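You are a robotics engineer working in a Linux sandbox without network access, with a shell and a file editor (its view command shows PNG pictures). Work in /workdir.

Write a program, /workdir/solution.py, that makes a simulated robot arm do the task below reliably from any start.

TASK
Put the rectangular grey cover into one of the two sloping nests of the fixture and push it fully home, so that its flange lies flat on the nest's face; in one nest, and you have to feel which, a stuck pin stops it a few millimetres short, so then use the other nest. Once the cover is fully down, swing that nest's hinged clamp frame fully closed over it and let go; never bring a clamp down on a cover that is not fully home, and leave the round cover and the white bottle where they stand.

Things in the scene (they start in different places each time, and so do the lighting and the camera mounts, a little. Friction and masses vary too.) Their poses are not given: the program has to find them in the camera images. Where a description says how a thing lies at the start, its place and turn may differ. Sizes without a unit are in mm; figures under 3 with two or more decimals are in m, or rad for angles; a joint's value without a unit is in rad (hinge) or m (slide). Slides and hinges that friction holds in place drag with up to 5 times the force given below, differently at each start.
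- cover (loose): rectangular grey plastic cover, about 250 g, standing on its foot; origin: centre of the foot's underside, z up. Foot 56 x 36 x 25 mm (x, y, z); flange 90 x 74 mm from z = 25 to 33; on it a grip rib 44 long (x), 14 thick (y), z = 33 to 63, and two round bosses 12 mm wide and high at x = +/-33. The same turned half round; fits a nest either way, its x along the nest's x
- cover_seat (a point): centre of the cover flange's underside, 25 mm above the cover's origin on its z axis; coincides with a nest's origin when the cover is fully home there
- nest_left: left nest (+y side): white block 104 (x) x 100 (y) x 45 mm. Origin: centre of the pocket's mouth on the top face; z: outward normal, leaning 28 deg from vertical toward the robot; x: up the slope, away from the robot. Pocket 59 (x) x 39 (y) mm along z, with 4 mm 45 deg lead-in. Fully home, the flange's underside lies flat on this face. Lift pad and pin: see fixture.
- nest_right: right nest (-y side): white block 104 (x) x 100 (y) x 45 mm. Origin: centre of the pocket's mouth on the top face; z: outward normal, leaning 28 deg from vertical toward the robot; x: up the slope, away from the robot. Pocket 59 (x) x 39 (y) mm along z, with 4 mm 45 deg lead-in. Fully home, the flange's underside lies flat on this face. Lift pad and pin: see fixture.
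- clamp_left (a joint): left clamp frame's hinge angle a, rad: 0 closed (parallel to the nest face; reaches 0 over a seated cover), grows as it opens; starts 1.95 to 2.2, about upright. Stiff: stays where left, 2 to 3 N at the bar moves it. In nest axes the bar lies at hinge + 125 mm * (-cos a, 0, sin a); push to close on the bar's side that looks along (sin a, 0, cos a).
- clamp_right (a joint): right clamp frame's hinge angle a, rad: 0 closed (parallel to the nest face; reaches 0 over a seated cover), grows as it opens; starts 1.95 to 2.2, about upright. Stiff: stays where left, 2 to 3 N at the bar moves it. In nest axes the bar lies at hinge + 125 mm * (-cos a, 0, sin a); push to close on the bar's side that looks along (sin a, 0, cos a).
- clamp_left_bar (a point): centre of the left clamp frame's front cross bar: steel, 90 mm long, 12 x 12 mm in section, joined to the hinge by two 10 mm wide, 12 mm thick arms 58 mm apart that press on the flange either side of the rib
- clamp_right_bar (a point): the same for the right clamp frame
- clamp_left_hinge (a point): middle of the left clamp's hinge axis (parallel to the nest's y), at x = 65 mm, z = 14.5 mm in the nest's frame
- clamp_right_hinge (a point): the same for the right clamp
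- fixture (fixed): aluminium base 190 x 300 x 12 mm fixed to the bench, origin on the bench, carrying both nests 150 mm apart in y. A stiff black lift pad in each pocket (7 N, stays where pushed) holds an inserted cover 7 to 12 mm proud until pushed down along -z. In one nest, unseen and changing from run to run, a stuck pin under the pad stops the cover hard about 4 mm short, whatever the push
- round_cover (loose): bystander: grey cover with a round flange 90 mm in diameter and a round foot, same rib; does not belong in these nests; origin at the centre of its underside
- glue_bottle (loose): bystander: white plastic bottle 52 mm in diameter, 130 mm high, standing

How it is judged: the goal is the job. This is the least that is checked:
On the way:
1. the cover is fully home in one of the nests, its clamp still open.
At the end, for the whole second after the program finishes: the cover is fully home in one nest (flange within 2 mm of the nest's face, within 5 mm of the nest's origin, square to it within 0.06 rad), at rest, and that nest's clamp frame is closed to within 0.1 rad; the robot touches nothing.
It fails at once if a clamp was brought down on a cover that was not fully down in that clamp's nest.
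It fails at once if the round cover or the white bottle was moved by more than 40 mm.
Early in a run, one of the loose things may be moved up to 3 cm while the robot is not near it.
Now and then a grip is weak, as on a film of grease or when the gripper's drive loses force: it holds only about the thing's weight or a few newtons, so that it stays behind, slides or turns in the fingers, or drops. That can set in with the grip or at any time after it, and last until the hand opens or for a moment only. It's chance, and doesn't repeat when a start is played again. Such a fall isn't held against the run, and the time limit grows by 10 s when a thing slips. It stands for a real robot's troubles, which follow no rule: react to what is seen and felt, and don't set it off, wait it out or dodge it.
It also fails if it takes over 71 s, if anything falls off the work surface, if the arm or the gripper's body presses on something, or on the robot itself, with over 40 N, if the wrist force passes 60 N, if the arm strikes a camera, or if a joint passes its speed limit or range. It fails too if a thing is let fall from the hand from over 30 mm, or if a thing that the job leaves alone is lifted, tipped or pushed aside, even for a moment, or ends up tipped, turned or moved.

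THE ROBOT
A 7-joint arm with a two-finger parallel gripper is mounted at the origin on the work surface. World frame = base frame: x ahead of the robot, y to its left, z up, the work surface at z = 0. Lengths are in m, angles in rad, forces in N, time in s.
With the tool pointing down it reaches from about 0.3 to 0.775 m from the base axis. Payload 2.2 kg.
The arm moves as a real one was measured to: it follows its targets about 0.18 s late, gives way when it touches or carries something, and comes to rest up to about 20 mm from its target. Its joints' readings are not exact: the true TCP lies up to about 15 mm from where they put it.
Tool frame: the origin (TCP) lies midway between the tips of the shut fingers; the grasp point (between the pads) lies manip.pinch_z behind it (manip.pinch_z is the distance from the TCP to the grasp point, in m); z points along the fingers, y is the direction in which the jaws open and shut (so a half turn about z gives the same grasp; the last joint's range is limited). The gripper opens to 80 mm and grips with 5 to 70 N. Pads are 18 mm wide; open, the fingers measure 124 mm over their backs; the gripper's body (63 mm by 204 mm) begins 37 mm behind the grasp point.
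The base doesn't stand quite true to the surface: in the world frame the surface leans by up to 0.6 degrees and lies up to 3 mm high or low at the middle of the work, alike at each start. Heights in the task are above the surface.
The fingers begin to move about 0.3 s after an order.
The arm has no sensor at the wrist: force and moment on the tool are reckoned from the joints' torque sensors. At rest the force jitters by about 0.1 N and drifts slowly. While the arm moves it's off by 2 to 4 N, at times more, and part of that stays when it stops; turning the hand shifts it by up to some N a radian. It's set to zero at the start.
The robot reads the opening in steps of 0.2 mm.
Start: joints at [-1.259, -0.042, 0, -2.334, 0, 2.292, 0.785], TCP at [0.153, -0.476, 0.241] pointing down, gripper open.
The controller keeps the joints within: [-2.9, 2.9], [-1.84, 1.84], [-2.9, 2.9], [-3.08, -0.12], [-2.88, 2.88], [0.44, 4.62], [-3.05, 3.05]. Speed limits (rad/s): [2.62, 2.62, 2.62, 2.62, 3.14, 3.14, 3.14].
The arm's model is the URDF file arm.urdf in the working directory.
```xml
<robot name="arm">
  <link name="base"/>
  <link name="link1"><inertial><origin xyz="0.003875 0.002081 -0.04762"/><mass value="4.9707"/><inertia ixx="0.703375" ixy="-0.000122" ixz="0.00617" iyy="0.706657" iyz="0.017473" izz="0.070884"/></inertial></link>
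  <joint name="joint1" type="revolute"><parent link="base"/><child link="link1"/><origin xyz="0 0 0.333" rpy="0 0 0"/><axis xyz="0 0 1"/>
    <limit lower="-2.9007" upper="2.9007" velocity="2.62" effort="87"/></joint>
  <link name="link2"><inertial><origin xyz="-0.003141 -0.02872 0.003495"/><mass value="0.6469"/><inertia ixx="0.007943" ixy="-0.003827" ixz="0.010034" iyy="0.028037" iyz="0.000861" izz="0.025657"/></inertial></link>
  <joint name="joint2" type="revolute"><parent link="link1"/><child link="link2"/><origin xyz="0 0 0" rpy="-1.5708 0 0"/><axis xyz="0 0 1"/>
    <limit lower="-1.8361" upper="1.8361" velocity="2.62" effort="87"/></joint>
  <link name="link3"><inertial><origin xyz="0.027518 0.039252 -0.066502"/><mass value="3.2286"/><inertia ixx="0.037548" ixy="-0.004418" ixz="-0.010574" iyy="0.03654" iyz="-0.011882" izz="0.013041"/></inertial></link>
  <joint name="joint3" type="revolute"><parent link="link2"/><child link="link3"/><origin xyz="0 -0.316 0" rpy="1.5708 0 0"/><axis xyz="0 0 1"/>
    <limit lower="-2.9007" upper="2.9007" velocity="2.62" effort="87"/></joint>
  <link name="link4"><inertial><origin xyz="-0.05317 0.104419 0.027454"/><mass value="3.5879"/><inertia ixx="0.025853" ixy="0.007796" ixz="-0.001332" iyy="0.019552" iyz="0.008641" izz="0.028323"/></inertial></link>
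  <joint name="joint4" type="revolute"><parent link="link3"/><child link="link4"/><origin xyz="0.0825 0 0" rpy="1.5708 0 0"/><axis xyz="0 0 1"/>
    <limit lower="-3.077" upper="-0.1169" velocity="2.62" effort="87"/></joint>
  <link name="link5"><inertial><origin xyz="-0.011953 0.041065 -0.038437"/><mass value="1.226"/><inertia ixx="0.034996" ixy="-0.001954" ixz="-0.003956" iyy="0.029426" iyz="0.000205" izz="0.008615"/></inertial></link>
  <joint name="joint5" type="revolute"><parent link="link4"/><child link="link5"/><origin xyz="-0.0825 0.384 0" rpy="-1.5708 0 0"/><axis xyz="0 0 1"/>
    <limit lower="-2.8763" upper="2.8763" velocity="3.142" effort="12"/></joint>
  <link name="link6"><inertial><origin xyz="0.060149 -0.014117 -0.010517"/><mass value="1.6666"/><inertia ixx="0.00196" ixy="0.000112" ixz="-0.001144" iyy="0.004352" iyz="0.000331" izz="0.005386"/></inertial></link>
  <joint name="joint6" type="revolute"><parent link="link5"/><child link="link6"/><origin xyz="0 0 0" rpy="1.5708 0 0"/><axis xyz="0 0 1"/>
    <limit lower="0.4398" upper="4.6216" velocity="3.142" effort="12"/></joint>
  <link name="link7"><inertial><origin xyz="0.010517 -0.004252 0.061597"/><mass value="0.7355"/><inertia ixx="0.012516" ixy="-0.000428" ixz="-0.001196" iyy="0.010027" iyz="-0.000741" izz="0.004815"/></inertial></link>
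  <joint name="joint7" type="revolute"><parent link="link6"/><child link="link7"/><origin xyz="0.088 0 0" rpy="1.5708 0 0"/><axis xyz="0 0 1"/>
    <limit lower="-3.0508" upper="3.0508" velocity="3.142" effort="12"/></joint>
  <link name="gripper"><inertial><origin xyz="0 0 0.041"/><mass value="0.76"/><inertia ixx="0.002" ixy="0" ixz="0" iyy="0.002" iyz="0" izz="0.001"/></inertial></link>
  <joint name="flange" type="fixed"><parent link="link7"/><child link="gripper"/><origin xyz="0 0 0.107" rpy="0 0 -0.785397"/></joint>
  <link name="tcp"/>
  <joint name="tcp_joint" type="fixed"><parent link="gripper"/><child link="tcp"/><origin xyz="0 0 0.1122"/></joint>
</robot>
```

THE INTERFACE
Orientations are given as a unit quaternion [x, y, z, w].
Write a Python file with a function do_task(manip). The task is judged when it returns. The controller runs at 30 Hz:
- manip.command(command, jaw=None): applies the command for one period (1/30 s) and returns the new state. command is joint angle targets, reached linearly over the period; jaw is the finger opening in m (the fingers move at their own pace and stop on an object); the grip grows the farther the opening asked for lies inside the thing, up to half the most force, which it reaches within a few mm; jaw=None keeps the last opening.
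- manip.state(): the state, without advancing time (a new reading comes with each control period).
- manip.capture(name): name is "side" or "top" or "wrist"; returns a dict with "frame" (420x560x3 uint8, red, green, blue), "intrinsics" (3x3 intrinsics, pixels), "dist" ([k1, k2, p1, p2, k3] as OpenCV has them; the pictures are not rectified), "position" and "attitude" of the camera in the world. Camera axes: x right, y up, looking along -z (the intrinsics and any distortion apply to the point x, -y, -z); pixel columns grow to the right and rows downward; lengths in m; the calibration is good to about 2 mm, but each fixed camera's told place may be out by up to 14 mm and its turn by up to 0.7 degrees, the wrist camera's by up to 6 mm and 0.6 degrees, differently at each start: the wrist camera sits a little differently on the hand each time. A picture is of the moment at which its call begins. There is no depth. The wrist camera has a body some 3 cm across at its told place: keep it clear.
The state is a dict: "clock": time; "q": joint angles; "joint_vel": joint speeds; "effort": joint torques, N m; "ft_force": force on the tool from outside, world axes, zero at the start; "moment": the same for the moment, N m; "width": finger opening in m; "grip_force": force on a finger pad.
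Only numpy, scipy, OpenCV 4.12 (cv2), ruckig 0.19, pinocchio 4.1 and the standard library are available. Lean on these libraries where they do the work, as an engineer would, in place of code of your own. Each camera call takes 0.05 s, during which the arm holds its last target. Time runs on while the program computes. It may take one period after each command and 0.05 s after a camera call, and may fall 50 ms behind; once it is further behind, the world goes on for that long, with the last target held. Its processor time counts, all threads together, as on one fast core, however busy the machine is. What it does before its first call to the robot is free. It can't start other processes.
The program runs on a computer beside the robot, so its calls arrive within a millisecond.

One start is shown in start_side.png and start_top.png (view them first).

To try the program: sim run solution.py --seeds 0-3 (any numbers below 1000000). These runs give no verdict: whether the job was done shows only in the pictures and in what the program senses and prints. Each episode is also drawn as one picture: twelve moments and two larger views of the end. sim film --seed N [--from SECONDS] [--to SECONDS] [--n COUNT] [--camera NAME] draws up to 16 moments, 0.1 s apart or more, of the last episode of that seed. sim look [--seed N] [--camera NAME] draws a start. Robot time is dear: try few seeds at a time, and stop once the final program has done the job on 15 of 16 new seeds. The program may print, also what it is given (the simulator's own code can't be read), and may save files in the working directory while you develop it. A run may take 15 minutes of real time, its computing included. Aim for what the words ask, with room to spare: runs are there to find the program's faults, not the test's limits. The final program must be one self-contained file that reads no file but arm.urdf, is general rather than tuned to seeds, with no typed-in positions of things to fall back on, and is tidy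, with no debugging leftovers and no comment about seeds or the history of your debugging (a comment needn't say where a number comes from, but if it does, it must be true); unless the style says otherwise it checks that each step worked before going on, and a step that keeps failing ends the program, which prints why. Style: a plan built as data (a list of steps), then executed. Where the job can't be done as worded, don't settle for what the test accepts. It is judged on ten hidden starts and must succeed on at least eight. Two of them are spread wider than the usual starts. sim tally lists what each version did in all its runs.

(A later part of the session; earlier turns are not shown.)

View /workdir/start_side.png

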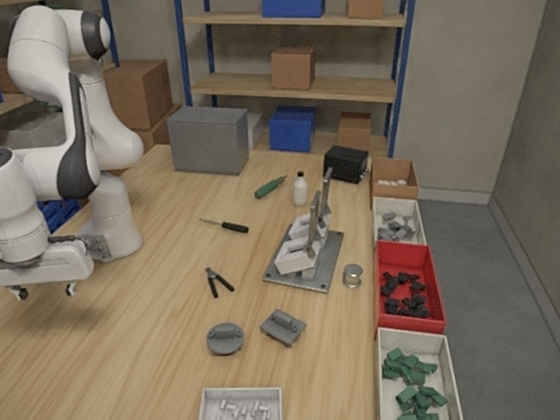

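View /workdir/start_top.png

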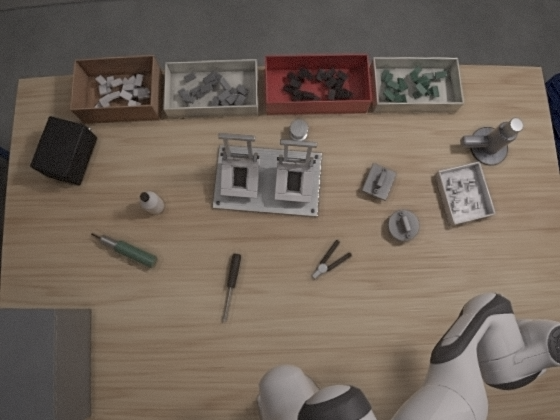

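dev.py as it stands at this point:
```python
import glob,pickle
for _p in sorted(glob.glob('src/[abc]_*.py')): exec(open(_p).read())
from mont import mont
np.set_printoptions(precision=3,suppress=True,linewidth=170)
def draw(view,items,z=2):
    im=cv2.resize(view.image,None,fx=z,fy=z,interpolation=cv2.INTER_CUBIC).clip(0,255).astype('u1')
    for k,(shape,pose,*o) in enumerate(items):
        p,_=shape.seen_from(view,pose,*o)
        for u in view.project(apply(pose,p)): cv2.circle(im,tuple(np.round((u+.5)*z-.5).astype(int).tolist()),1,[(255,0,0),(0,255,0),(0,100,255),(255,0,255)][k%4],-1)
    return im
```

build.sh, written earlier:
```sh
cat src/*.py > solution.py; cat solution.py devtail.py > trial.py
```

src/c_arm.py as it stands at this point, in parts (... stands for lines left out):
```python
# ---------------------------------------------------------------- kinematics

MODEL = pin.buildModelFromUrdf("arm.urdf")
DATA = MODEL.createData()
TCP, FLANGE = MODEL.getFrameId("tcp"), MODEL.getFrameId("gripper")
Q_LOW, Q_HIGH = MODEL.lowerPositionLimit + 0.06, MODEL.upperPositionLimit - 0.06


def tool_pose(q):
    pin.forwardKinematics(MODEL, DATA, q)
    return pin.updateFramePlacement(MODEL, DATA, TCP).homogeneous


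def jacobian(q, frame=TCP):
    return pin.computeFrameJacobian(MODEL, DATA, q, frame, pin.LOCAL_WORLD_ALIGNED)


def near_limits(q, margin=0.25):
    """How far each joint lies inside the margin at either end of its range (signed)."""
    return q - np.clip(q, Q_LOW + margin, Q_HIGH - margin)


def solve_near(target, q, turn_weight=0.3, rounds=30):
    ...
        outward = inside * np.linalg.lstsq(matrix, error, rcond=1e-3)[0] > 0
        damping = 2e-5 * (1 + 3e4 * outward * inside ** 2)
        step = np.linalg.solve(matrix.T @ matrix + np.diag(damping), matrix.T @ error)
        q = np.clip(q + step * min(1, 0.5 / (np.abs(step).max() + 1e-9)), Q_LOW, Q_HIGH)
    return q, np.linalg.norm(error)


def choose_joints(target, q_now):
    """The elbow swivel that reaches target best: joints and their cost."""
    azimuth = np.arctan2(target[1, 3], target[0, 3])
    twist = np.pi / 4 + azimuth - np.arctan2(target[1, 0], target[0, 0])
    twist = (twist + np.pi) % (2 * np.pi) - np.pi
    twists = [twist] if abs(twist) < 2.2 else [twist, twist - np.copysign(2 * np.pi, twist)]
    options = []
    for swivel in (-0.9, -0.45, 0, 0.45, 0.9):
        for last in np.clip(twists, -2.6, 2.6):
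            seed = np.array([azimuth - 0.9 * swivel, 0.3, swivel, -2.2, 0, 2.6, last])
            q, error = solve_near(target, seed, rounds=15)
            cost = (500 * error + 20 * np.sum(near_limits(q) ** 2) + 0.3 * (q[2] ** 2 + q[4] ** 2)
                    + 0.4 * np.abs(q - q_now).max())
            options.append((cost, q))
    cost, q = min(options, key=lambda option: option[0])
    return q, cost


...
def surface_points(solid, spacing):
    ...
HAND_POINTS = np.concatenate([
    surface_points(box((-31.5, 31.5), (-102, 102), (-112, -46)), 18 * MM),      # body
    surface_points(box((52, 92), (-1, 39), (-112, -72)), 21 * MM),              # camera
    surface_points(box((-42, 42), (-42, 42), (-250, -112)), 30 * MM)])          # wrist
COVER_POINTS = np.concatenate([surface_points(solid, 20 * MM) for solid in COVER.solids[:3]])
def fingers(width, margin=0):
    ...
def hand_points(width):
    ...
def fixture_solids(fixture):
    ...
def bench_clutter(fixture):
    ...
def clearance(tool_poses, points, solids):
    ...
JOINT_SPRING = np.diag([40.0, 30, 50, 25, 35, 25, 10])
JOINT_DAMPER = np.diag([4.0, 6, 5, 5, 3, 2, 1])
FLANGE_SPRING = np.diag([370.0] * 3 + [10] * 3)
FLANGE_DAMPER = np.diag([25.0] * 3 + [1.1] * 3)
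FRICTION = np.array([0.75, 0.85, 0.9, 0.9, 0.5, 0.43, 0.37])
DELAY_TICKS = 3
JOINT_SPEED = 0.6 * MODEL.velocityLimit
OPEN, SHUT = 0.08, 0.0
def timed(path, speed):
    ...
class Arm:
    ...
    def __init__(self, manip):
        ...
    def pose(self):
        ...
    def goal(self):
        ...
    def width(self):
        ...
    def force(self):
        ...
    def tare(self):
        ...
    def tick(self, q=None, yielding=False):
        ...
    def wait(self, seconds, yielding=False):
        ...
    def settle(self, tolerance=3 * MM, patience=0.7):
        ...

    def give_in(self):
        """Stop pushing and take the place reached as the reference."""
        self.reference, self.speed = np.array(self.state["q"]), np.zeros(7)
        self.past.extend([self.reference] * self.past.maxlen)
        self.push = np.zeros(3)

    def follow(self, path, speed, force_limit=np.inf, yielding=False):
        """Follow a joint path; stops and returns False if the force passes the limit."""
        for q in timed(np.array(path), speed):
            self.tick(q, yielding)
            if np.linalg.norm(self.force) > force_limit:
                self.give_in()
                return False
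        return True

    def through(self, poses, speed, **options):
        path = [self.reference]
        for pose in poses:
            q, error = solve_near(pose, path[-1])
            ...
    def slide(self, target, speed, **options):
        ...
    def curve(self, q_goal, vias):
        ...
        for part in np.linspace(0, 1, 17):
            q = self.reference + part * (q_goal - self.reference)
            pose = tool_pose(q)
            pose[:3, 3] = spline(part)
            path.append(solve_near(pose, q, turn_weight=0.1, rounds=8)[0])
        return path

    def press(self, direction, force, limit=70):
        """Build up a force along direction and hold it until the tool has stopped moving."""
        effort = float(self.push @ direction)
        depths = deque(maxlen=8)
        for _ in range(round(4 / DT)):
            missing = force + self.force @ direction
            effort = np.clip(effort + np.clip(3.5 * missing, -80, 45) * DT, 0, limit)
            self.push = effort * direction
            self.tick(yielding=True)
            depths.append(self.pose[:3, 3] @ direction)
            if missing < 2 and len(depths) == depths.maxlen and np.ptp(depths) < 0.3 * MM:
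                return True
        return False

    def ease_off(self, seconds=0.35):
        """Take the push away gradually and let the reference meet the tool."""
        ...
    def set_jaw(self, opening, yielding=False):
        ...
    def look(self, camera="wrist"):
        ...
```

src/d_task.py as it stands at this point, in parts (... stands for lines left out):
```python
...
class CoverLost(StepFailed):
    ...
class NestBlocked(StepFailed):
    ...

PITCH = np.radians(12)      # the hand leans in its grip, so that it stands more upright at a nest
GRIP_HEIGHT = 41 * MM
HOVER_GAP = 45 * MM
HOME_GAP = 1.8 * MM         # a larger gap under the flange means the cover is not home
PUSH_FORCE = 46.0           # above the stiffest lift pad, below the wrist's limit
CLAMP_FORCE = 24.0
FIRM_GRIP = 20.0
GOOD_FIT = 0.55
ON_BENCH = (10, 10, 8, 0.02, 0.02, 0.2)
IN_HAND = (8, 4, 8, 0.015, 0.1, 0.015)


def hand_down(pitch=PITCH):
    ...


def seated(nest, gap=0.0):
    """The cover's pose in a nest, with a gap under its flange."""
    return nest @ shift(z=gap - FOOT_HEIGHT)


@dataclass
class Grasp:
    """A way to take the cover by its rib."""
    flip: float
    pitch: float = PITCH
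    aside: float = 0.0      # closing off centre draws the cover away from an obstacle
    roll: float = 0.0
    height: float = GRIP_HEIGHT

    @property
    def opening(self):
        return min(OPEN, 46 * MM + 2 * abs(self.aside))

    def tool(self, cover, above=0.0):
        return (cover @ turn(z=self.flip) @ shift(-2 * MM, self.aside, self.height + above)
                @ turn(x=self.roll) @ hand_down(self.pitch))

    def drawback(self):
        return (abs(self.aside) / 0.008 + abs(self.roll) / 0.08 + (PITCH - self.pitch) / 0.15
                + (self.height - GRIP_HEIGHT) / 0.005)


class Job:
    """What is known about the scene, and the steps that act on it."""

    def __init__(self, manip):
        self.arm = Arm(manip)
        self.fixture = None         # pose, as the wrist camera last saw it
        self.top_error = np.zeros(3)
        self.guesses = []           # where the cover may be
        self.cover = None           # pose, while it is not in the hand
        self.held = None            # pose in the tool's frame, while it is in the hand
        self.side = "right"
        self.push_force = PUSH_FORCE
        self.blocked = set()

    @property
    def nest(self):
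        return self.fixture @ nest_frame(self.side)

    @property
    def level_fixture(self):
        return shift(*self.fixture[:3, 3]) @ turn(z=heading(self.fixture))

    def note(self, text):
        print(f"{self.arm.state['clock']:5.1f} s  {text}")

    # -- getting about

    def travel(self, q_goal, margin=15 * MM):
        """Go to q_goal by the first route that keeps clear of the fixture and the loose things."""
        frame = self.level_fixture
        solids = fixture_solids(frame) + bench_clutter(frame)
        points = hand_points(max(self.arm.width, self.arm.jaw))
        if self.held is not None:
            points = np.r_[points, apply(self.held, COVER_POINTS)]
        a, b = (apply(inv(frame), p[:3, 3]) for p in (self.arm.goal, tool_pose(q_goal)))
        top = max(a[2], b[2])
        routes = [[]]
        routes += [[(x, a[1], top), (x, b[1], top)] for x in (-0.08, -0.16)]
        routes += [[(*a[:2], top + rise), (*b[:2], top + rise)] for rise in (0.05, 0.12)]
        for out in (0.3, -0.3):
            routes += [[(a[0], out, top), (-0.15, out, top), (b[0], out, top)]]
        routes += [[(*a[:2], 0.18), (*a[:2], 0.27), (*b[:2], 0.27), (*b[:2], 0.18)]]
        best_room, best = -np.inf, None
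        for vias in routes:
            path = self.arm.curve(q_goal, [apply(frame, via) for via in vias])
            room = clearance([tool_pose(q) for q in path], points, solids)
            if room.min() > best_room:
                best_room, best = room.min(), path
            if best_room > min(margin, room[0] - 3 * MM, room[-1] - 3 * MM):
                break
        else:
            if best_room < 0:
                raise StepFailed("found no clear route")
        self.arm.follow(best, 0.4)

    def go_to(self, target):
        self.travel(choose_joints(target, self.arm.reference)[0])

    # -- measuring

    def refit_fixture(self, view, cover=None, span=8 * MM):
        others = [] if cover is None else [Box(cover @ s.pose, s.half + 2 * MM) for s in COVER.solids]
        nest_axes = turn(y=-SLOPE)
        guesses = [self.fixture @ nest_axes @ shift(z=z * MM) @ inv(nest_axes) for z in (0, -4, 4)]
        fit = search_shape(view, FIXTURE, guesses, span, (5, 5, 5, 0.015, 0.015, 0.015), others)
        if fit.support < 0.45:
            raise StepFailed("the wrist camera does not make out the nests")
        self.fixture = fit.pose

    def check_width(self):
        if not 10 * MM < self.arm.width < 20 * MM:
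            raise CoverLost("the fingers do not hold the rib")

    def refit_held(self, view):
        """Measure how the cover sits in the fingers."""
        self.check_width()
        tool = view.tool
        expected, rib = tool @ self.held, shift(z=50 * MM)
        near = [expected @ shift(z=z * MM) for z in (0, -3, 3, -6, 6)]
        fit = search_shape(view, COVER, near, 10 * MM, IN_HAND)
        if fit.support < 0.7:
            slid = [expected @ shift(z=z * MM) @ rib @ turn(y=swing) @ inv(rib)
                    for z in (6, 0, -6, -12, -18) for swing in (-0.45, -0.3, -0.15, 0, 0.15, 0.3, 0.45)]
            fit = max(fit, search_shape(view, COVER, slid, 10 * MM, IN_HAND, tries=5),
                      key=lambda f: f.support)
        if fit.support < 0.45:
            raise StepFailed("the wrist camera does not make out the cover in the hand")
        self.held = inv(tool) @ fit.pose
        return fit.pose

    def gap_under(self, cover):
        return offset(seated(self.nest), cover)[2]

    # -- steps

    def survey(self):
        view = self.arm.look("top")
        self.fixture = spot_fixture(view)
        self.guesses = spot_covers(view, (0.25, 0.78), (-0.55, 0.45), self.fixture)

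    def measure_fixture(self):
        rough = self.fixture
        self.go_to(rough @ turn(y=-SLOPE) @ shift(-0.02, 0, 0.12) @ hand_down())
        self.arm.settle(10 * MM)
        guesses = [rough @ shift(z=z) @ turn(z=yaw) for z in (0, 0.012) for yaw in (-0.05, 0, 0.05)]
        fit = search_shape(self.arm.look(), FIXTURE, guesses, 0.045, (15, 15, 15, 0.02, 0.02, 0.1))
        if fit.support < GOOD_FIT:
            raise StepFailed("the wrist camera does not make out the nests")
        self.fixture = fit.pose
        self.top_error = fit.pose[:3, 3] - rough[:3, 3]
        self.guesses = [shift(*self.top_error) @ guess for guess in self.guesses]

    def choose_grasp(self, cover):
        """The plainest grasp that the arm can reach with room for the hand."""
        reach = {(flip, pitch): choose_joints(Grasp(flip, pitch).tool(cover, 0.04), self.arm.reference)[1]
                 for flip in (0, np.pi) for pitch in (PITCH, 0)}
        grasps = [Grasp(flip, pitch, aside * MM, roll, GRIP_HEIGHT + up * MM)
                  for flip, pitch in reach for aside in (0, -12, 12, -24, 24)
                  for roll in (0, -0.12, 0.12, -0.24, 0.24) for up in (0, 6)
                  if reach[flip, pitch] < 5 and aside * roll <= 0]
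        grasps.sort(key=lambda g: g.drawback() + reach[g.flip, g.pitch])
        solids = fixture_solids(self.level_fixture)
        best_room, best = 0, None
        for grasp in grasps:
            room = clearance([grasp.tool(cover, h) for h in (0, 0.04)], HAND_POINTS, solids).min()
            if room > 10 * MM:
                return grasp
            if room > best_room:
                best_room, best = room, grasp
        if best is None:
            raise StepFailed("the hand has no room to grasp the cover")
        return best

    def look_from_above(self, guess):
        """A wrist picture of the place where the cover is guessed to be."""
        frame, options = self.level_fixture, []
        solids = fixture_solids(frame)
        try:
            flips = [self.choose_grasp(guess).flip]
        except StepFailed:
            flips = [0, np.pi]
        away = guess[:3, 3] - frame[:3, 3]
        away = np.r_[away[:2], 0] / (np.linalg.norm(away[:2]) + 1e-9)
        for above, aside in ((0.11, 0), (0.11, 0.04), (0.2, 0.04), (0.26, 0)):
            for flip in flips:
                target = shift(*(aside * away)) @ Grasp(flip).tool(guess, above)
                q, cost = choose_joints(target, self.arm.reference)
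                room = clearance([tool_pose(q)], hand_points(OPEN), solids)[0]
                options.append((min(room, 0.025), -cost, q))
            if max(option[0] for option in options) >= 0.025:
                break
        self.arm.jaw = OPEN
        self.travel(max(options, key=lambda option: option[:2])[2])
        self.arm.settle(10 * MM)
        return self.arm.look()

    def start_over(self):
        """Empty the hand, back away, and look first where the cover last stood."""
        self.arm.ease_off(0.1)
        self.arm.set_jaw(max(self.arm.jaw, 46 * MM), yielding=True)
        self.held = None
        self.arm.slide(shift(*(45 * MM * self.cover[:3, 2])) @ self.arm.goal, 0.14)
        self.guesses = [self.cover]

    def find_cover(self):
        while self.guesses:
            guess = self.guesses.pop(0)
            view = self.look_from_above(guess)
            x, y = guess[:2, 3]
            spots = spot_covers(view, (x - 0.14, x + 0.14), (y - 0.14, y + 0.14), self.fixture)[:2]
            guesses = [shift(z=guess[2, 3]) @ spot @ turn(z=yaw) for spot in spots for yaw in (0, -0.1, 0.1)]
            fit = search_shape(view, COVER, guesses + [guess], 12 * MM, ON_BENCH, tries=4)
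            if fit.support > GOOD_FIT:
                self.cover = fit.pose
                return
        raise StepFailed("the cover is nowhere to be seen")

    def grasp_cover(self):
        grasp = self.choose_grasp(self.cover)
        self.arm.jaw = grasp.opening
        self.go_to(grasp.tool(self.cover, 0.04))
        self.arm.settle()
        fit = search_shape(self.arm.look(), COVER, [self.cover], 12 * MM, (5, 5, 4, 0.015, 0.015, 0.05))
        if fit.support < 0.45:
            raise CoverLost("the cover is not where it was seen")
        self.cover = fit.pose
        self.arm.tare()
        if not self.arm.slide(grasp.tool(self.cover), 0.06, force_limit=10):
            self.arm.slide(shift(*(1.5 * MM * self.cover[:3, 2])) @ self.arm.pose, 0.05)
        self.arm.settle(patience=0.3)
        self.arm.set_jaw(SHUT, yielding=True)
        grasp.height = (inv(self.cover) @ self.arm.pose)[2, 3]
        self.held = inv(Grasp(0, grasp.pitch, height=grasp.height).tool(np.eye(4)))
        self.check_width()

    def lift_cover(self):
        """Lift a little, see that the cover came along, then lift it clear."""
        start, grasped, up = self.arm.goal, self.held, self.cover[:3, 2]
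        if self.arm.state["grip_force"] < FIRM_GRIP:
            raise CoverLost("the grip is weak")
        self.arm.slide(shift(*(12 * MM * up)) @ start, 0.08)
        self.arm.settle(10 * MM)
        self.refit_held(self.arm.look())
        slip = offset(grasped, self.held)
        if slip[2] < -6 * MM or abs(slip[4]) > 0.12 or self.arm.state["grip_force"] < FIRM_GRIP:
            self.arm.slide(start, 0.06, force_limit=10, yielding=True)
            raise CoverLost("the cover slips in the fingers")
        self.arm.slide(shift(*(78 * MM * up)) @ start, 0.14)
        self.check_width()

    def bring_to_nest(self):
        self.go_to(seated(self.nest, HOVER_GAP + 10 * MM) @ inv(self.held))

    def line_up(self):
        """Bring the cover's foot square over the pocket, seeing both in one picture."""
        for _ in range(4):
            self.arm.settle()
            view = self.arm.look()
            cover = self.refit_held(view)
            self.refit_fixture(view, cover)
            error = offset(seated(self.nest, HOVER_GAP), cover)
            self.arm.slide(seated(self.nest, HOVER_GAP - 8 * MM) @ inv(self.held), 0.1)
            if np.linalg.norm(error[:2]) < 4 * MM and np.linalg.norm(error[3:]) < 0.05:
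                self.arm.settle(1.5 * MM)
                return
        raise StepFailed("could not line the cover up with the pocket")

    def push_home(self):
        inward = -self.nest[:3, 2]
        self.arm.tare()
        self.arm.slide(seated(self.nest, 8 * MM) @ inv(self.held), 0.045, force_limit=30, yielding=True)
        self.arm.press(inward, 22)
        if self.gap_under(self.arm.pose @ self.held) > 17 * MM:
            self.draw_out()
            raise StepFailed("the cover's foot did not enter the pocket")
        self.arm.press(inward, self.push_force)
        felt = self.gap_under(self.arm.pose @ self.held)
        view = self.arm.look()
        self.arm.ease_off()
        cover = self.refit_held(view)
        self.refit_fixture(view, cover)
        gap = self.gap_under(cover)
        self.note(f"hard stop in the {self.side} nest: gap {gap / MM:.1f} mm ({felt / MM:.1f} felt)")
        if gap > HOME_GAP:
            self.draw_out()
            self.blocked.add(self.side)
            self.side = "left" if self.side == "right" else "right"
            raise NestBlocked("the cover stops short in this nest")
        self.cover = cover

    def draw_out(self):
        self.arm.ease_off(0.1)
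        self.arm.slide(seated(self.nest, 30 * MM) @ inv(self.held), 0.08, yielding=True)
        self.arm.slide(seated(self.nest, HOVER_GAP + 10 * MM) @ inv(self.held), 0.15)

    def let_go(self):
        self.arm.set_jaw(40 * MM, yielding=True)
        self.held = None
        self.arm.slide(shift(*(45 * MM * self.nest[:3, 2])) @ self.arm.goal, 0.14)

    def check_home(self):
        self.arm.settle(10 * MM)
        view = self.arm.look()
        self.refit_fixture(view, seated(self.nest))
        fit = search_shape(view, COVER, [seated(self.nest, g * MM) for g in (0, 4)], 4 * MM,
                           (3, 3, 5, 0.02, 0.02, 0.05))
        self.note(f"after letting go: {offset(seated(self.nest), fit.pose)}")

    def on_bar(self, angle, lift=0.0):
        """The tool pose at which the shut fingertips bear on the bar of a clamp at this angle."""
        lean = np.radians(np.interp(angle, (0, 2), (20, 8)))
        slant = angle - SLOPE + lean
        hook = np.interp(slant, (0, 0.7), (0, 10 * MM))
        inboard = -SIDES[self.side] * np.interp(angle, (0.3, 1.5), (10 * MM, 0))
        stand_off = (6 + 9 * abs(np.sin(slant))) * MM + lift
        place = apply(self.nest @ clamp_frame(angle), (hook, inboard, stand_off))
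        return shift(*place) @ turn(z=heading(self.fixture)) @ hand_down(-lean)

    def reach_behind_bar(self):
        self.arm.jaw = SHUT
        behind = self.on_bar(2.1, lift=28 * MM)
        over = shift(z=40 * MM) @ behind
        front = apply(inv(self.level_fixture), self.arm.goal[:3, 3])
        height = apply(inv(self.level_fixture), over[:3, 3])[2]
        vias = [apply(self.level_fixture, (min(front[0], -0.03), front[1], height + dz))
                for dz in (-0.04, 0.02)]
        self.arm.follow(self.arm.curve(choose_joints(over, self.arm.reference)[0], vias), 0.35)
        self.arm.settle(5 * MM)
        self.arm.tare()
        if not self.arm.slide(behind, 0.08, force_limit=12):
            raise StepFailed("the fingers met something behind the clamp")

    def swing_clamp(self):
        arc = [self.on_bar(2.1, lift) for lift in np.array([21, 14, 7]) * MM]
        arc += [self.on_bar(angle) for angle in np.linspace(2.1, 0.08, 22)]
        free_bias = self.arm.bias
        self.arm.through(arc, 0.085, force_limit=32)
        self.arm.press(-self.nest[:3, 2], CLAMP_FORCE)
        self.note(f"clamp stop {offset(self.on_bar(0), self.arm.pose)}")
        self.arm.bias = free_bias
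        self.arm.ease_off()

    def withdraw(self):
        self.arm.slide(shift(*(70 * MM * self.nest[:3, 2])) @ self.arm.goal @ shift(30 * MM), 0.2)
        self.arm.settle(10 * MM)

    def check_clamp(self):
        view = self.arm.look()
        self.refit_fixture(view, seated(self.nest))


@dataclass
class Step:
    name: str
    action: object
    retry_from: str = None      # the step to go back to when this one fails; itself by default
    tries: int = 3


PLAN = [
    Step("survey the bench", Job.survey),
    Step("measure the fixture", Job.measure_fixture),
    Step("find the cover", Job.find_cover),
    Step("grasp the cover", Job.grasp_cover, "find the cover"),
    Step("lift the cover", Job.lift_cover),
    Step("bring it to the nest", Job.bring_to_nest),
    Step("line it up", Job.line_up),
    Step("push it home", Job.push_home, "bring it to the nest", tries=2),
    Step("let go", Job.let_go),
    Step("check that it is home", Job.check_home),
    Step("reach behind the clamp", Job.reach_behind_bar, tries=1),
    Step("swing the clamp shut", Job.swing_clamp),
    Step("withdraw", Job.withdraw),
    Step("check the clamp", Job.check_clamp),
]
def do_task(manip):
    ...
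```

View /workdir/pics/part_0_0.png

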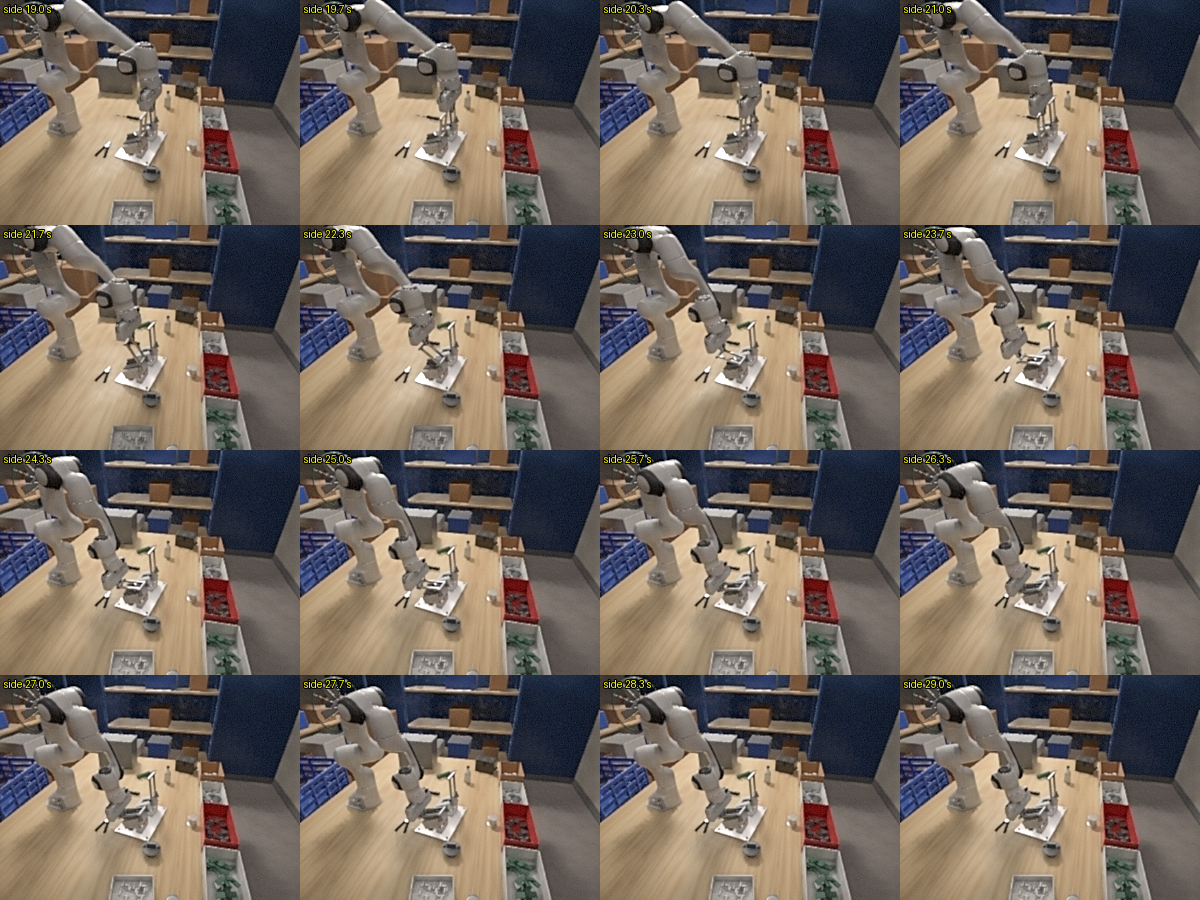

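```bash
cd /workdir; python - <<'E'
s=open('src/c_arm.py').read()
i=s.index('def near_limits'); j=s.index('def choose_joints')
s=s[:i]+'''def near_limits(q):
    """How far each joint lies inside the margin at either end of its range (signed)."""
    return q - np.clip(q, Q_LOW + Q_MARGIN, Q_HIGH - Q_MARGIN)


def solve_near(target, seed, turn_weight=0.2, rounds=20):
    """Joints close to seed that put the tool at target, and the error that is left (m)."""
    weights = np.array([1, 1, 1, turn_weight, turn_weight, turn_weight])
    q, tether = seed, 2e-5
    for _ in range(rounds):
        pose = tool_pose(q)
        error = weights * np.r_[target[:3, 3] - pose[:3, 3],
                                pin.log3(target[:3, :3] @ pose[:3, :3].T)]
        matrix = weights[:, None] * jacobian(q)
        inside = near_limits(q) / Q_MARGIN
        barrier = 2e-5 * inside ** 2 / np.maximum(1.03 - np.abs(inside), 0.03) ** 2
        step = np.linalg.solve(matrix.T @ matrix + np.diag(tether + 6 * barrier),
                               matrix.T @ error + tether * (seed - q) - barrier * near_limits(q))
        q = np.clip(q + step * min(1, 0.5 / (np.abs(step).max() + 1e-9)), Q_LOW, Q_HIGH)
        if np.abs(step).max() < 1e-4:
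            break
    return q, np.linalg.norm(error)


'''+s[j:]
s=s.replace("MODEL.upperPositionLimit - 0.06\n","MODEL.upperPositionLimit - 0.06\nQ_MARGIN = np.array([0.25, 0.25, 0.25, 0.08, 0.25, 0.25, 0.25])\n")
s=s.replace("20 * np.sum(near_limits(q) ** 2)","np.sum((near_limits(q) / Q_MARGIN) ** 2)")
s=s.replace('''    def follow(self, path, speed, force_limit=np.inf, yielding=False):
        """Follow a joint path; stops and returns False if the force passes the limit."""
        for q in timed(np.array(path), speed):
            self.tick(q, yielding)
''','''    def follow(self, path, speed, force_limit=np.inf, yielding=False, dragging=False):
        """Follow a joint path; stops and returns False if the force passes the limit.

        When dragging a load, the arm keeps up along the path and yields across it.
        """
        for q in timed(np.array(path), speed):
            way = tool_pose(q)[:3, 3] - self.goal[:3, 3]
            if dragging and np.linalg.norm(way) > 1e-5:
                way /= np.linalg.norm(way)
                lag = (tool_pose(self.past[0]) - self.pose)[:3, 3] @ way
                self.push = way * np.clip(np.linalg.norm(self.push) + 1500 * lag * DT, 0, 25)
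            self.tick(q, yielding or dragging)
''')
s=s.replace('''    def press(self, direction, force, limit=70):
        """Build up a force along direction and hold it until the tool has stopped moving."""
        effort = float(self.push @ direction)
''','''    def press(self, direction, force, travel):
        """Build up a force along direction and hold it until the tool has stopped moving.

        Returns False if the tool goes farther than travel or the force does not come.
        """
        effort = float(self.push @ direction)
        farthest = self.goal[:3, 3] @ direction + travel
''').replace("* DT, 0, limit)","* DT, 0, force + 20)").replace('''                return True
        return False

    def ease''','''                return True
            if depths[-1] > farthest:
                break
        return False

    def ease''')
open('src/c_arm.py','w').write(s)

s=open('src/d_task.py').read()
s=s.replace("self.arm.press(inward, 22)","self.arm.press(inward, 22, 20 * MM)").replace("self.arm.press(inward, self.push_force)","self.arm.press(inward, self.push_force, 20 * MM)")
i=s.index('    def on_bar'); j=s.index('@dataclass\nclass Step')
s=s[:i]+'''    def at_clamp(self, angle, spot, lean, along=0.0):
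        """The tool, leaning, with the point `along` its tip at a spot (mm) in the bar's frame."""
        inboard = -SIDES[self.side] * np.interp(angle, (0.3, 1.5), (10, 0))
        place = apply(self.nest @ clamp_frame(angle), np.array([spot[0], inboard, spot[1]]) * MM)
        return shift(*place) @ turn(z=heading(self.fixture)) @ hand_down(-lean) @ shift(-along * MM)

    def hooking(self, angle, lift=0.0):
        """The edge of the shut fingertips reaching over the bar and down behind it."""
        return self.at_clamp(angle, (7, 6 + lift), np.radians(8), along=9)

    def pressing(self, angle, lift=0.0):
        """The end of the shut fingertips standing on the bar's outer edge."""
        lean = np.radians(np.interp(angle, (0, HANDOVER), (10, -5)))
        rock = 12 * max(0, np.sin(SLOPE - angle - lean))
        return self.at_clamp(angle, (-6, 6 + rock + lift), lean, along=4)

    def reach_behind_bar(self):
        self.arm.jaw = SHUT
        behind = self.hooking(2.1, lift=28)
        over = shift(z=38 * MM) @ behind
        front = apply(inv(self.level_fixture), self.arm.goal[:3, 3])
        height = apply(inv(self.level_fixture), over[:3, 3])[2]
        vias = [apply(self.level_fixture, (min(front[0], -0.03), front[1], height + dz))
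                for dz in (-0.04, 0.02)]
        self.arm.follow(self.arm.curve(choose_joints(over, self.arm.reference)[0], vias), 0.3)
        self.arm.settle(5 * MM)
        self.arm.tare()
        if not self.arm.slide(behind, 0.08, force_limit=12):
            raise StepFailed("the fingers met something behind the clamp")

    def pull_clamp(self):
        arc = [self.hooking(2.1, lift) for lift in (21, 14, 7)]
        arc += [self.hooking(angle) for angle in np.linspace(2.1, HANDOVER, 14)]
        self.arm.through(arc, 0.075, force_limit=30, dragging=True)
        self.arm.wait(0.2, yielding=True)
        self.note(f"pull stop {offset(self.hooking(HANDOVER), self.arm.pose)}")
        self.arm.ease_off(0.2)
        self.arm.slide(self.hooking(HANDOVER, lift=20), 0.1)

    def press_clamp(self):
        self.arm.slide(self.pressing(HANDOVER, lift=20), 0.1)
        self.arm.settle()
        self.arm.tare()
        arc = [self.pressing(HANDOVER, lift) for lift in (13, 6)]
        arc += [self.pressing(angle) for angle in np.linspace(HANDOVER, 0.04, 14)]
        self.arm.through(arc, 0.07, force_limit=30, dragging=True)
        self.arm.press(-self.nest[:3, 2], CLAMP_FORCE, 16 * MM)
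        self.note(f"clamp stop {offset(self.pressing(0), self.arm.pose)}")
        self.arm.ease_off()

    def withdraw(self):
        self.arm.slide(shift(*(35 * MM * self.nest[:3, 2])) @ self.arm.goal, 0.12)
        self.arm.jaw = OPEN
        self.arm.slide(self.nest @ shift(-5 * MM, 0, 85 * MM) @ hand_down(), 0.14)
        self.arm.settle(10 * MM)

    def check_clamp(self):
        view = self.arm.look()
        self.refit_fixture(view, seated(self.nest))
        guesses = [self.nest @ clamp_frame(angle) for angle in (0, 0.05, 0.1, 0.2)]
        fit = search_shape(view, CLAMP, guesses, 1 * MM, (1, 1, 5, 0.005, 0.05, 0.005), [s.moved(seated(self.nest)) for s in COVER.solids])


'''+s[j:]
s=s.replace('''    Step("swing the clamp shut", Job.swing_clamp),
''','''    Step("pull it over", Job.pull_clamp),
    Step("press it shut", Job.press_clamp),
''').replace("FIRM_GRIP =","HANDOVER = 1.1              # clamp angle at which pulling gives way to pressing\nFIRM_GRIP =")
s=s.replace("        if gap > HOME_GAP:\n","        if self.short(gap):\n").replace("    def draw_out(self):","    def short(self, gap):\n        return gap > HOME_GAP\n\n    def draw_out(self):")
open('src/d_task.py','w').write(s)
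E
cat > both.py <<'E'

_G={}
def _short(self,gap):
    again=self.side in _G; _G[self.side]=gap
    return len(_G)<2 or (not again and gap>min(_G.values()))
Job.short=_short
for _s in PLAN:
    if _s.name=='push it home': _s.tries=4
E
sh build.sh; cat trial.py both.py > trial2.py
python - <<'E'
from dev import *
import time
for x,y,yaw in ((.40,0,0),(.42,0,0),(.45,.25,-.3),(.45,-.18,.3),(.55,-.1,.25),(.67,.1,-.2),(.67,-.15,.3)):
    for h in (.06,.12):
        T=shift(x,y,.09)@turn(z=yaw)@turn(y=-SLOPE)@shift(z=h)@turn(y=np.pi+.21); t=time.time(); q,c=choose_joints(T,np.array([0,0,0,-2.5,0,2.8,-2.3])); t=time.time()-t
        q2,e=solve_near(T@shift(z=.05),q); print(x,y,yaw,q.round(2),round(c,2),round(t,3),(q2-q).round(2),round(e,4))
E
sim run trial2.py --seeds 0-3
```

```text
0.4 0 0 [-0.   -0.21  0.   -2.99 -0.    3.06 -2.36] 0.75 0.009 [ 0.    0.25 -0.    0.06  0.    0.19 -0.  ] 0.0001
0.4 0 0 [-0.42 -0.6   0.62 -3.02  0.73  2.7  -2.84] 2.31 0.012 [ 0.02  0.3  -0.    0.03  0.02  0.28 -0.03] 0.0001
0.42 0 0 [-0.   -0.16  0.   -2.93 -0.    3.05 -2.36] 0.24 0.009 [ 0.    0.23 -0.    0.06  0.    0.17 -0.  ] 0.0
0.42 0 0 [ 0.33 -0.49 -0.47 -2.98 -0.52  2.77 -2.01] 0.76 0.009 [ 0.01  0.26 -0.02  0.03 -0.    0.24  0.02] 0.0001
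0.45 0.25 -0.3 [ 0.64  0.1  -0.08 -2.51 -0.54  2.75 -1.01] 0.75 0.003 [ 0.02  0.15 -0.06  0.04 -0.09  0.11  0.08] 0.0001
0.45 0.25 -0.3 [ 0.57 -0.07  0.06 -2.56 -0.44  2.61 -1.06] 0.65 0.003 [-0.01  0.14 -0.03  0.02 -0.12  0.12  0.09] 0.0001
0.45 -0.18 0.3 [-1.99  0.33  1.42 -2.65 -0.4   2.85 -2.89] 1.96 0.006 [ 0.44  0.07 -0.46  0.06 -0.19  0.11  0.15] 0.0003
0.45 -0.18 0.3 [ 0.6  -0.42 -1.2  -2.69 -0.39  2.68 -2.92] 1.61 0.008 [ 0.41  0.06 -0.42  0.02 -0.06  0.15  0.04] 0.0002
0.55 -0.1 0.25 [-1.07  0.26  0.81 -2.46 -0.17  2.88 -2.75] 0.67 0.008 [ 0.23  0.14 -0.25  0.06 -0.15  0.09  0.12] 0.0001
0.55 -0.1 0.25 [-1.87  0.26  1.58 -2.52 -0.28  2.74 -2.69] 1.74 0.01 [ 0.44  0.1  -0.46  0.04 -0.24  0.09  0.18] 0.0002
0.67 0.1 -0.2 [ 0.28  0.44 -0.11 -2.04 -0.14  2.73 -1.85] 0.23 0.002 [-0.01  0.13  0.    0.06  0.    0.07 -0.  ] 0.0
0.67 0.1 -0.2 [ 0.26  0.28 -0.07 -2.13 -0.18  2.65 -1.81] 0.25 0.002 [-0.01  0.12 -0.01  0.04 -0.    0.09  0.  ] 0.0
0.67 -0.15 0.3 [-0.88  0.58  0.63 -1.97 -0.34  2.65 -2.73] 0.54 0.007 [ 0.09  0.11 -0.08  0.06 -0.06  0.06  0.04] 0.0
0.67 -0.15 0.3 [-1.03  0.43  0.77 -2.05 -0.25  2.59 -2.81] 0.7 0.008 [ 0.1   0.11 -0.1   0.04 -0.09  0.07  0.06] 0.0
seed 0: ran (38.45 s, 0.48 s of it while the program computed)
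  peaks (forces smoothed over 0.04 s; joint_speed as a share of its limit): {'wrist_N': 43.1, 'joint_speed': 0.6}
  printed:
      0.0 s  survey the bench
      0.0 s  measure the fixture
             fit 0 FIXTURE 0.70 409 [ 2.6 -5.7 10.3] [-0.012 -0.011  0.046]
      3.0 s  find the cover
             fit 1 COVER 0.79 204 [ 2.9  0.2 -3.3] [ 0.001  0.012 -0.035]
      4.9 s  grasp the cover
             fit 2 COVER 0.71 172 [2.2 0.5 0.3] [-0.002  0.004 -0.006]
      8.0 s  lift the cover
             fit 3 COVER 0.77 113 [-1.6  1.  -0.3] [-0.     0.012 -0.   ]
      9.9 s  bring it to the nest
     11.4 s  line it up
             fit 4 COVER 0.79 113 [-0.3  0.4  0.4] [0.003 0.002 0.007]
             fit 5 FIXTURE 0.77 267 [-2.1 -1.4 -1.9] [-0.01  -0.    -0.002]
     13.3 s  push it home
             fit 6 COVER 0.85 113 [-0.1  0.1  0.5] [0.001 0.001 0.   ]
             fit 7 FIXTURE 0.82 204 [-0.9  0.1 -1.2] [ 0.001 -0.003  0.005]
     16.3 s  hard stop in the right nest: gap 1.7 mm (0.4 felt)
     17.7 s    failed: the cover stops short in this nest
     17.7 s  bring it to the nest
     18.8 s  line it up
             fit 8 COVER 0.79 113 [ 0.1 -0.2 -0.4] [-0.004 -0.002  0.001]
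             fit 9 FIXTURE 0.79 227 [1.9 3.4 2.5] [ 0.004 -0.003 -0.008]
             fit 10 COVER 0.78 112 [ 0.3  0.3 -1. ] [ 0.004 -0.008  0.001]
             fit 11 FIXTURE 0.80 193 [-0.3  0.1 -0.3] [ 0.     0.003 -0.003]
     20.7 s  push it home
             fit 12 COVER 0.81 112 [0.4 0.6 1.5] [ 0.01  -0.009 -0.   ]
             fit 13 FIXTURE 0.88 115 [-1.1 -0.6 -1.6] [ 0.006 -0.004  0.004]
     23.8 s  hard stop in the left nest: gap -1.6 mm (-3.5 felt)
     23.8 s  let go
     25.1 s  check that it is home
             fit 14 FIXTURE 0.85 191 [1.4 0.1 1.8] [-0.004 -0.    -0.002]
             fit 15 COVER 0.78 159 [-1.7 -1.1  1. ] [-0.004  0.002 -0.006]
     25.2 s  after letting go: [-0.0017 -0.0011  0.001  -0.0035  0.002  -0.0064]
     25.2 s  reach behind the clamp
     27.7 s  pull it over
     30.2 s  pull stop [ 0.0018  0.0012 -0.0012 -0.0033  0.0107 -0.0152]
     31.0 s  press it shut
     35.1 s  clamp stop [ 0.0025  0.0062  0.0035 -0.0034  0.0229 -0.007 ]
     35.4 s  withdraw
     37.0 s  check the clamp
             fit 16 FIXTURE 0.79 246 [0.2 0.1 0.3] [ 0.003 -0.005  0.005]
             fit 17 CLAMP 0.77 213 [0.3 0.6 0.7] [-0.     0.009 -0.   ]
     37.0 s  done
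    log b8099
seed 1: ran (41.65 s, 0.68 s of it while the program computed)
  peaks (forces smoothed over 0.04 s; joint_speed as a share of its limit): {'wrist_N': 43.88, 'joint_speed': 0.84}
  printed:
      0.0 s  survey the bench
      0.0 s  measure the fixture
             fit 0 FIXTURE 0.79 414 [ 20.5 -27.6   9.2] [-0.01  -0.012  0.052]
      2.8 s  find the cover
             fit 1 COVER 0.77 224 [-0.7  2.4 -2.4] [-0.001 -0.006 -0.023]
      6.7 s  grasp the cover
             fit 2 COVER 0.71 167 [-1.8  2.2  1.2] [-0.002  0.001  0.005]
      9.8 s  lift the cover
             fit 3 COVER 0.73 113 [-0.2 -5.  -0.8] [0.003 0.033 0.002]
     11.7 s  bring it to the nest
     14.7 s  line it up
             fit 4 COVER 0.83 112 [0.4 0.  1.3] [-0.004 -0.021  0.001]
             fit 5 FIXTURE 0.86 303 [-2.2 -2.6 -3.5] [-0.001 -0.005  0.002]
     16.6 s  push it home
             fit 6 COVER 0.81 112 [-0.  -0.2  0.4] [-0.003  0.002  0.002]
             fit 7 FIXTURE 0.80 221 [-2.6  1.3 -1.1] [ 0.002 -0.    -0.003]
     19.3 s  hard stop in the right nest: gap 7.6 mm (7.5 felt)
     20.9 s    failed: the cover stops short in this nest
     20.9 s  bring it to the nest
     22.3 s  line it up
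             fit 8 COVER 0.84 112 [ 0.4  0.1 -0. ] [-0.002 -0.011  0.004]
             fit 9 FIXTURE 0.85 182 [4.6 3.2 4. ] [-0.003 -0.001 -0.003]
             fit 10 COVER 0.80 112 [-0.2  0.1 -0. ] [0.002 0.007 0.001]
             fit 11 FIXTURE 0.81 174 [ 0.1 -0.  -0.4] [-0.002  0.001 -0.003]
     23.8 s  push it home
             fit 12 COVER 0.77 112 [0.8 0.6 0.2] [ 0.004 -0.023  0.002]
             fit 13 FIXTURE 0.87 118 [-0.9 -0.4 -0.9] [ 0.009 -0.001  0.01 ]
     26.9 s  hard stop in the left nest: gap -2.3 mm (-1.9 felt)
     26.9 s  let go
     28.2 s  check that it is home
             fit 14 FIXTURE 0.88 192 [0.7 0.3 1.2] [-0.003 -0.002 -0.005]
             fit 15 COVER 0.72 170 [-1.8  0.2  5.2] [-0.005  0.001  0.001]
     28.4 s  after letting go: [-0.0018  0.0002  0.0052 -0.0045  0.0014  0.0006]
     28.4 s  reach behind the clamp
     31.0 s  pull it over
     33.5 s  pull stop [ 0.0023  0.0051 -0.0011 -0.0013  0.0124  0.0002]
     34.2 s  press it shut
     38.3 s  clamp stop [ 0.0025  0.0083  0.003  -0.0039  0.0259 -0.0095]
     38.6 s  withdraw
     40.2 s  check the clamp
             fit 16 FIXTURE 0.76 233 [-0.6 -0.4  0.4] [-0.006 -0.001  0.013]
             fit 17 CLAMP 0.61 210 [ 2.2 -1.2  8.8] [-0.     0.022 -0.001]
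     40.2 s  done
    log 39e27
seed 2: ran (37.08 s, 0.64 s of it while the program computed)
  peaks (forces smoothed over 0.04 s; joint_speed as a share of its limit): {'wrist_N': 44.15, 'joint_speed': 0.56}
  printed:
      0.0 s  survey the bench
      0.0 s  measure the fixture
             fit 0 FIXTURE 0.78 392 [-0.1 -7.5  8.1] [ 0.002 -0.01   0.051]
      2.9 s  find the cover
             fit 1 COVER 0.85 213 [ 1.6  0.4 -2.7] [0.019 0.007 0.021]
      4.7 s  grasp the cover
             fit 2 COVER 0.77 163 [ 1.5 -1.  -0.5] [-0.001  0.003  0.001]
      7.8 s  lift the cover
             fit 3 COVER 0.77 113 [-0.5 -0.2 -0.2] [ 0.002  0.006 -0.006]
      9.7 s  bring it to the nest
     11.1 s  line it up
             fit 4 COVER 0.83 113 [ 0.3  0.3 -0.1] [ 0.003 -0.009  0.001]
             fit 5 FIXTURE 0.76 298 [-2.5 -2.2  1. ] [-0.008 -0.     0.   ]
     12.7 s  push it home
             fit 6 COVER 0.70 113 [-1.4 -0.  -0.1] [-0.001  0.023 -0.   ]
             fit 7 COVER 0.71 112 [-23.   0.  -0.] [ 0.002  0.424 -0.   ]
             fit 8 FIXTURE 0.73 202 [-1.8 -0.5 -0.8] [-0.008 -0.004 -0.003]
     15.4 s  hard stop in the right nest: gap -1.1 mm (-1.3 felt)
     17.0 s    failed: the cover stops short in this nest
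     17.0 s  bring it to the nest
     18.1 s  line it up
             fit 9 COVER 0.81 113 [-1.2 -0.1 -1.1] [-0.     0.029  0.001]
             fit 10 FIXTURE 0.76 213 [ 4.2  3.1 -1.1] [ 0.007 -0.003 -0.001]
             fit 11 COVER 0.82 113 [-0. -0.  0.] [ 0.001  0.003 -0.   ]
             fit 12 FIXTURE 0.76 173 [-0.6  0.3 -0.4] [-0.004 -0.001 -0.001]
     19.4 s  push it home
             fit 13 COVER 0.72 113 [-1.7  0.6 -0.1] [-0.002  0.02  -0.   ]
             fit 14 FIXTURE 0.84 140 [-1.1 -1.  -1. ] [0.009 0.006 0.007]
     22.4 s  hard stop in the left nest: gap -2.2 mm (-1.6 felt)
     22.4 s  let go
     23.7 s  check that it is home
             fit 15 FIXTURE 0.83 207 [1.  0.7 2. ] [ 0.006 -0.001 -0.002]
             fit 16 COVER 0.78 173 [-1.2  0.2 -2.7] [ 0.003  0.002 -0.005]
     23.9 s  after letting go: [-0.0012  0.0002 -0.0027  0.0028  0.0015 -0.0045]
     23.9 s  reach behind the clamp
     26.4 s  pull it over
     28.9 s  pull stop [ 0.002   0.0027 -0.0013 -0.0189  0.0141 -0.006 ]
     29.7 s  press it shut
     33.8 s  clamp stop [ 0.0003  0.0064  0.0017 -0.0108  0.0104 -0.0055]
     34.1 s  withdraw
     35.7 s  check the clamp
             fit 17 FIXTURE 0.70 253 [ 1.1 -0.2  0.1] [ 0.001 -0.006 -0.005]
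             fit 18 CLAMP 0.57 204 [-0.9  0.5  1.6] [-0.     0.027 -0.001]
     35.7 s  done
    log 0db9b
seed 3: ran (37.43 s, 0.7 s of it while the program computed)
  peaks (forces smoothed over 0.04 s; joint_speed as a share of its limit): {'wrist_N': 44.79, 'joint_speed': 0.6}
  printed:
      0.0 s  survey the bench
      0.0 s  measure the fixture
             fit 0 FIXTURE 0.78 409 [ 1.4  3.4 10.4] [-0.019 -0.006  0.063]
      2.8 s  find the cover
             fit 1 COVER 0.83 199 [ 1.8 -1.1 -0.8] [-0.005  0.004  0.043]
      4.6 s  grasp the cover
             fit 2 COVER 0.72 173 [ 1.5  0.8 -0.3] [-0.004  0.006 -0.005]
      7.7 s  lift the cover
             fit 3 COVER 0.74 113 [-1.3 -0.6 -0.5] [-0.002 -0.003  0.001]
      9.6 s  bring it to the nest
     11.1 s  line it up
             fit 4 COVER 0.80 113 [ 0.6  0.  -0.4] [-0.002 -0.008  0.003]
             fit 5 FIXTURE 0.65 271 [-2.1 -1.4 -2.7] [-0.003 -0.     0.001]
     12.8 s  push it home
             fit 6 COVER 0.80 113 [ 0.7 -0.   0.3] [ 0.004 -0.006  0.001]
             fit 7 FIXTURE 0.77 199 [-1.5  0.6 -1.5] [ 0.008 -0.005  0.003]
     15.5 s  hard stop in the right nest: gap 7.3 mm (5.8 felt)
     16.8 s    failed: the cover stops short in this nest
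     16.8 s  bring it to the nest
     17.9 s  line it up
             fit 8 COVER 0.73 113 [-1.1  0.1  0.2] [0.002 0.021 0.002]
             fit 9 FIXTURE 0.75 211 [3.6 1.8 4.1] [ 0.005 -0.005  0.004]
             fit 10 COVER 0.78 113 [ 0.1  0.1 -0.1] [ 0.002 -0.002 -0.   ]
             fit 11 FIXTURE 0.76 196 [-0.8  0.3 -0.2] [ 0.005 -0.005  0.002]
     19.4 s  push it home
             fit 12 COVER 0.68 113 [ 0.6 -0.3  0. ] [-0.004 -0.007 -0.001]
             fit 13 COVER 0.68 113 [-23.8  -0.3  -0.6] [-0.004  0.443 -0.001]
             fit 14 FIXTURE 0.85 108 [-0.7  1.1 -2.9] [-0.017 -0.001 -0.01 ]
     22.4 s  hard stop in the left nest: gap -0.9 mm (-4.7 felt)
     22.4 s  let go
     23.8 s  check that it is home
             fit 15 FIXTURE 0.74 172 [ 0.8 -0.4  2.6] [ 0.003 -0.004 -0.001]
             fit 16 COVER 0.68 160 [-2.  -0.5 -0.2] [-0.003  0.002 -0.018]
     24.0 s  after letting go: [-0.002  -0.0005 -0.0002 -0.0028  0.0015 -0.0178]
     24.0 s  reach behind the clamp
     26.6 s  pull it over
     29.1 s  pull stop [-0.0002  0.0048  0.0005 -0.0025  0.0075 -0.0127]
     29.8 s  press it shut
     34.1 s  clamp stop [ 0.002   0.01    0.0039 -0.0112  0.0148  0.0024]
     34.4 s  withdraw
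     36.0 s  check the clamp
             fit 17 FIXTURE 0.66 246 [ 1.8 -0.2  1. ] [ 0.006 -0.013  0.01 ]
             fit 18 CLAMP 0.71 200 [1.1 0.9 1.3] [-0.     0.024 -0.003]
     36.0 s  done
    log 74941
seed 0 drawn, picture: /workdir/pics/film_10_0.png
seed 1 drawn, picture: /workdir/pics/film_10_1.png
seed 2 drawn, picture: /workdir/pics/film_10_2.png
seed 3 drawn, picture: /workdir/pics/film_10_3.png
4 run
```

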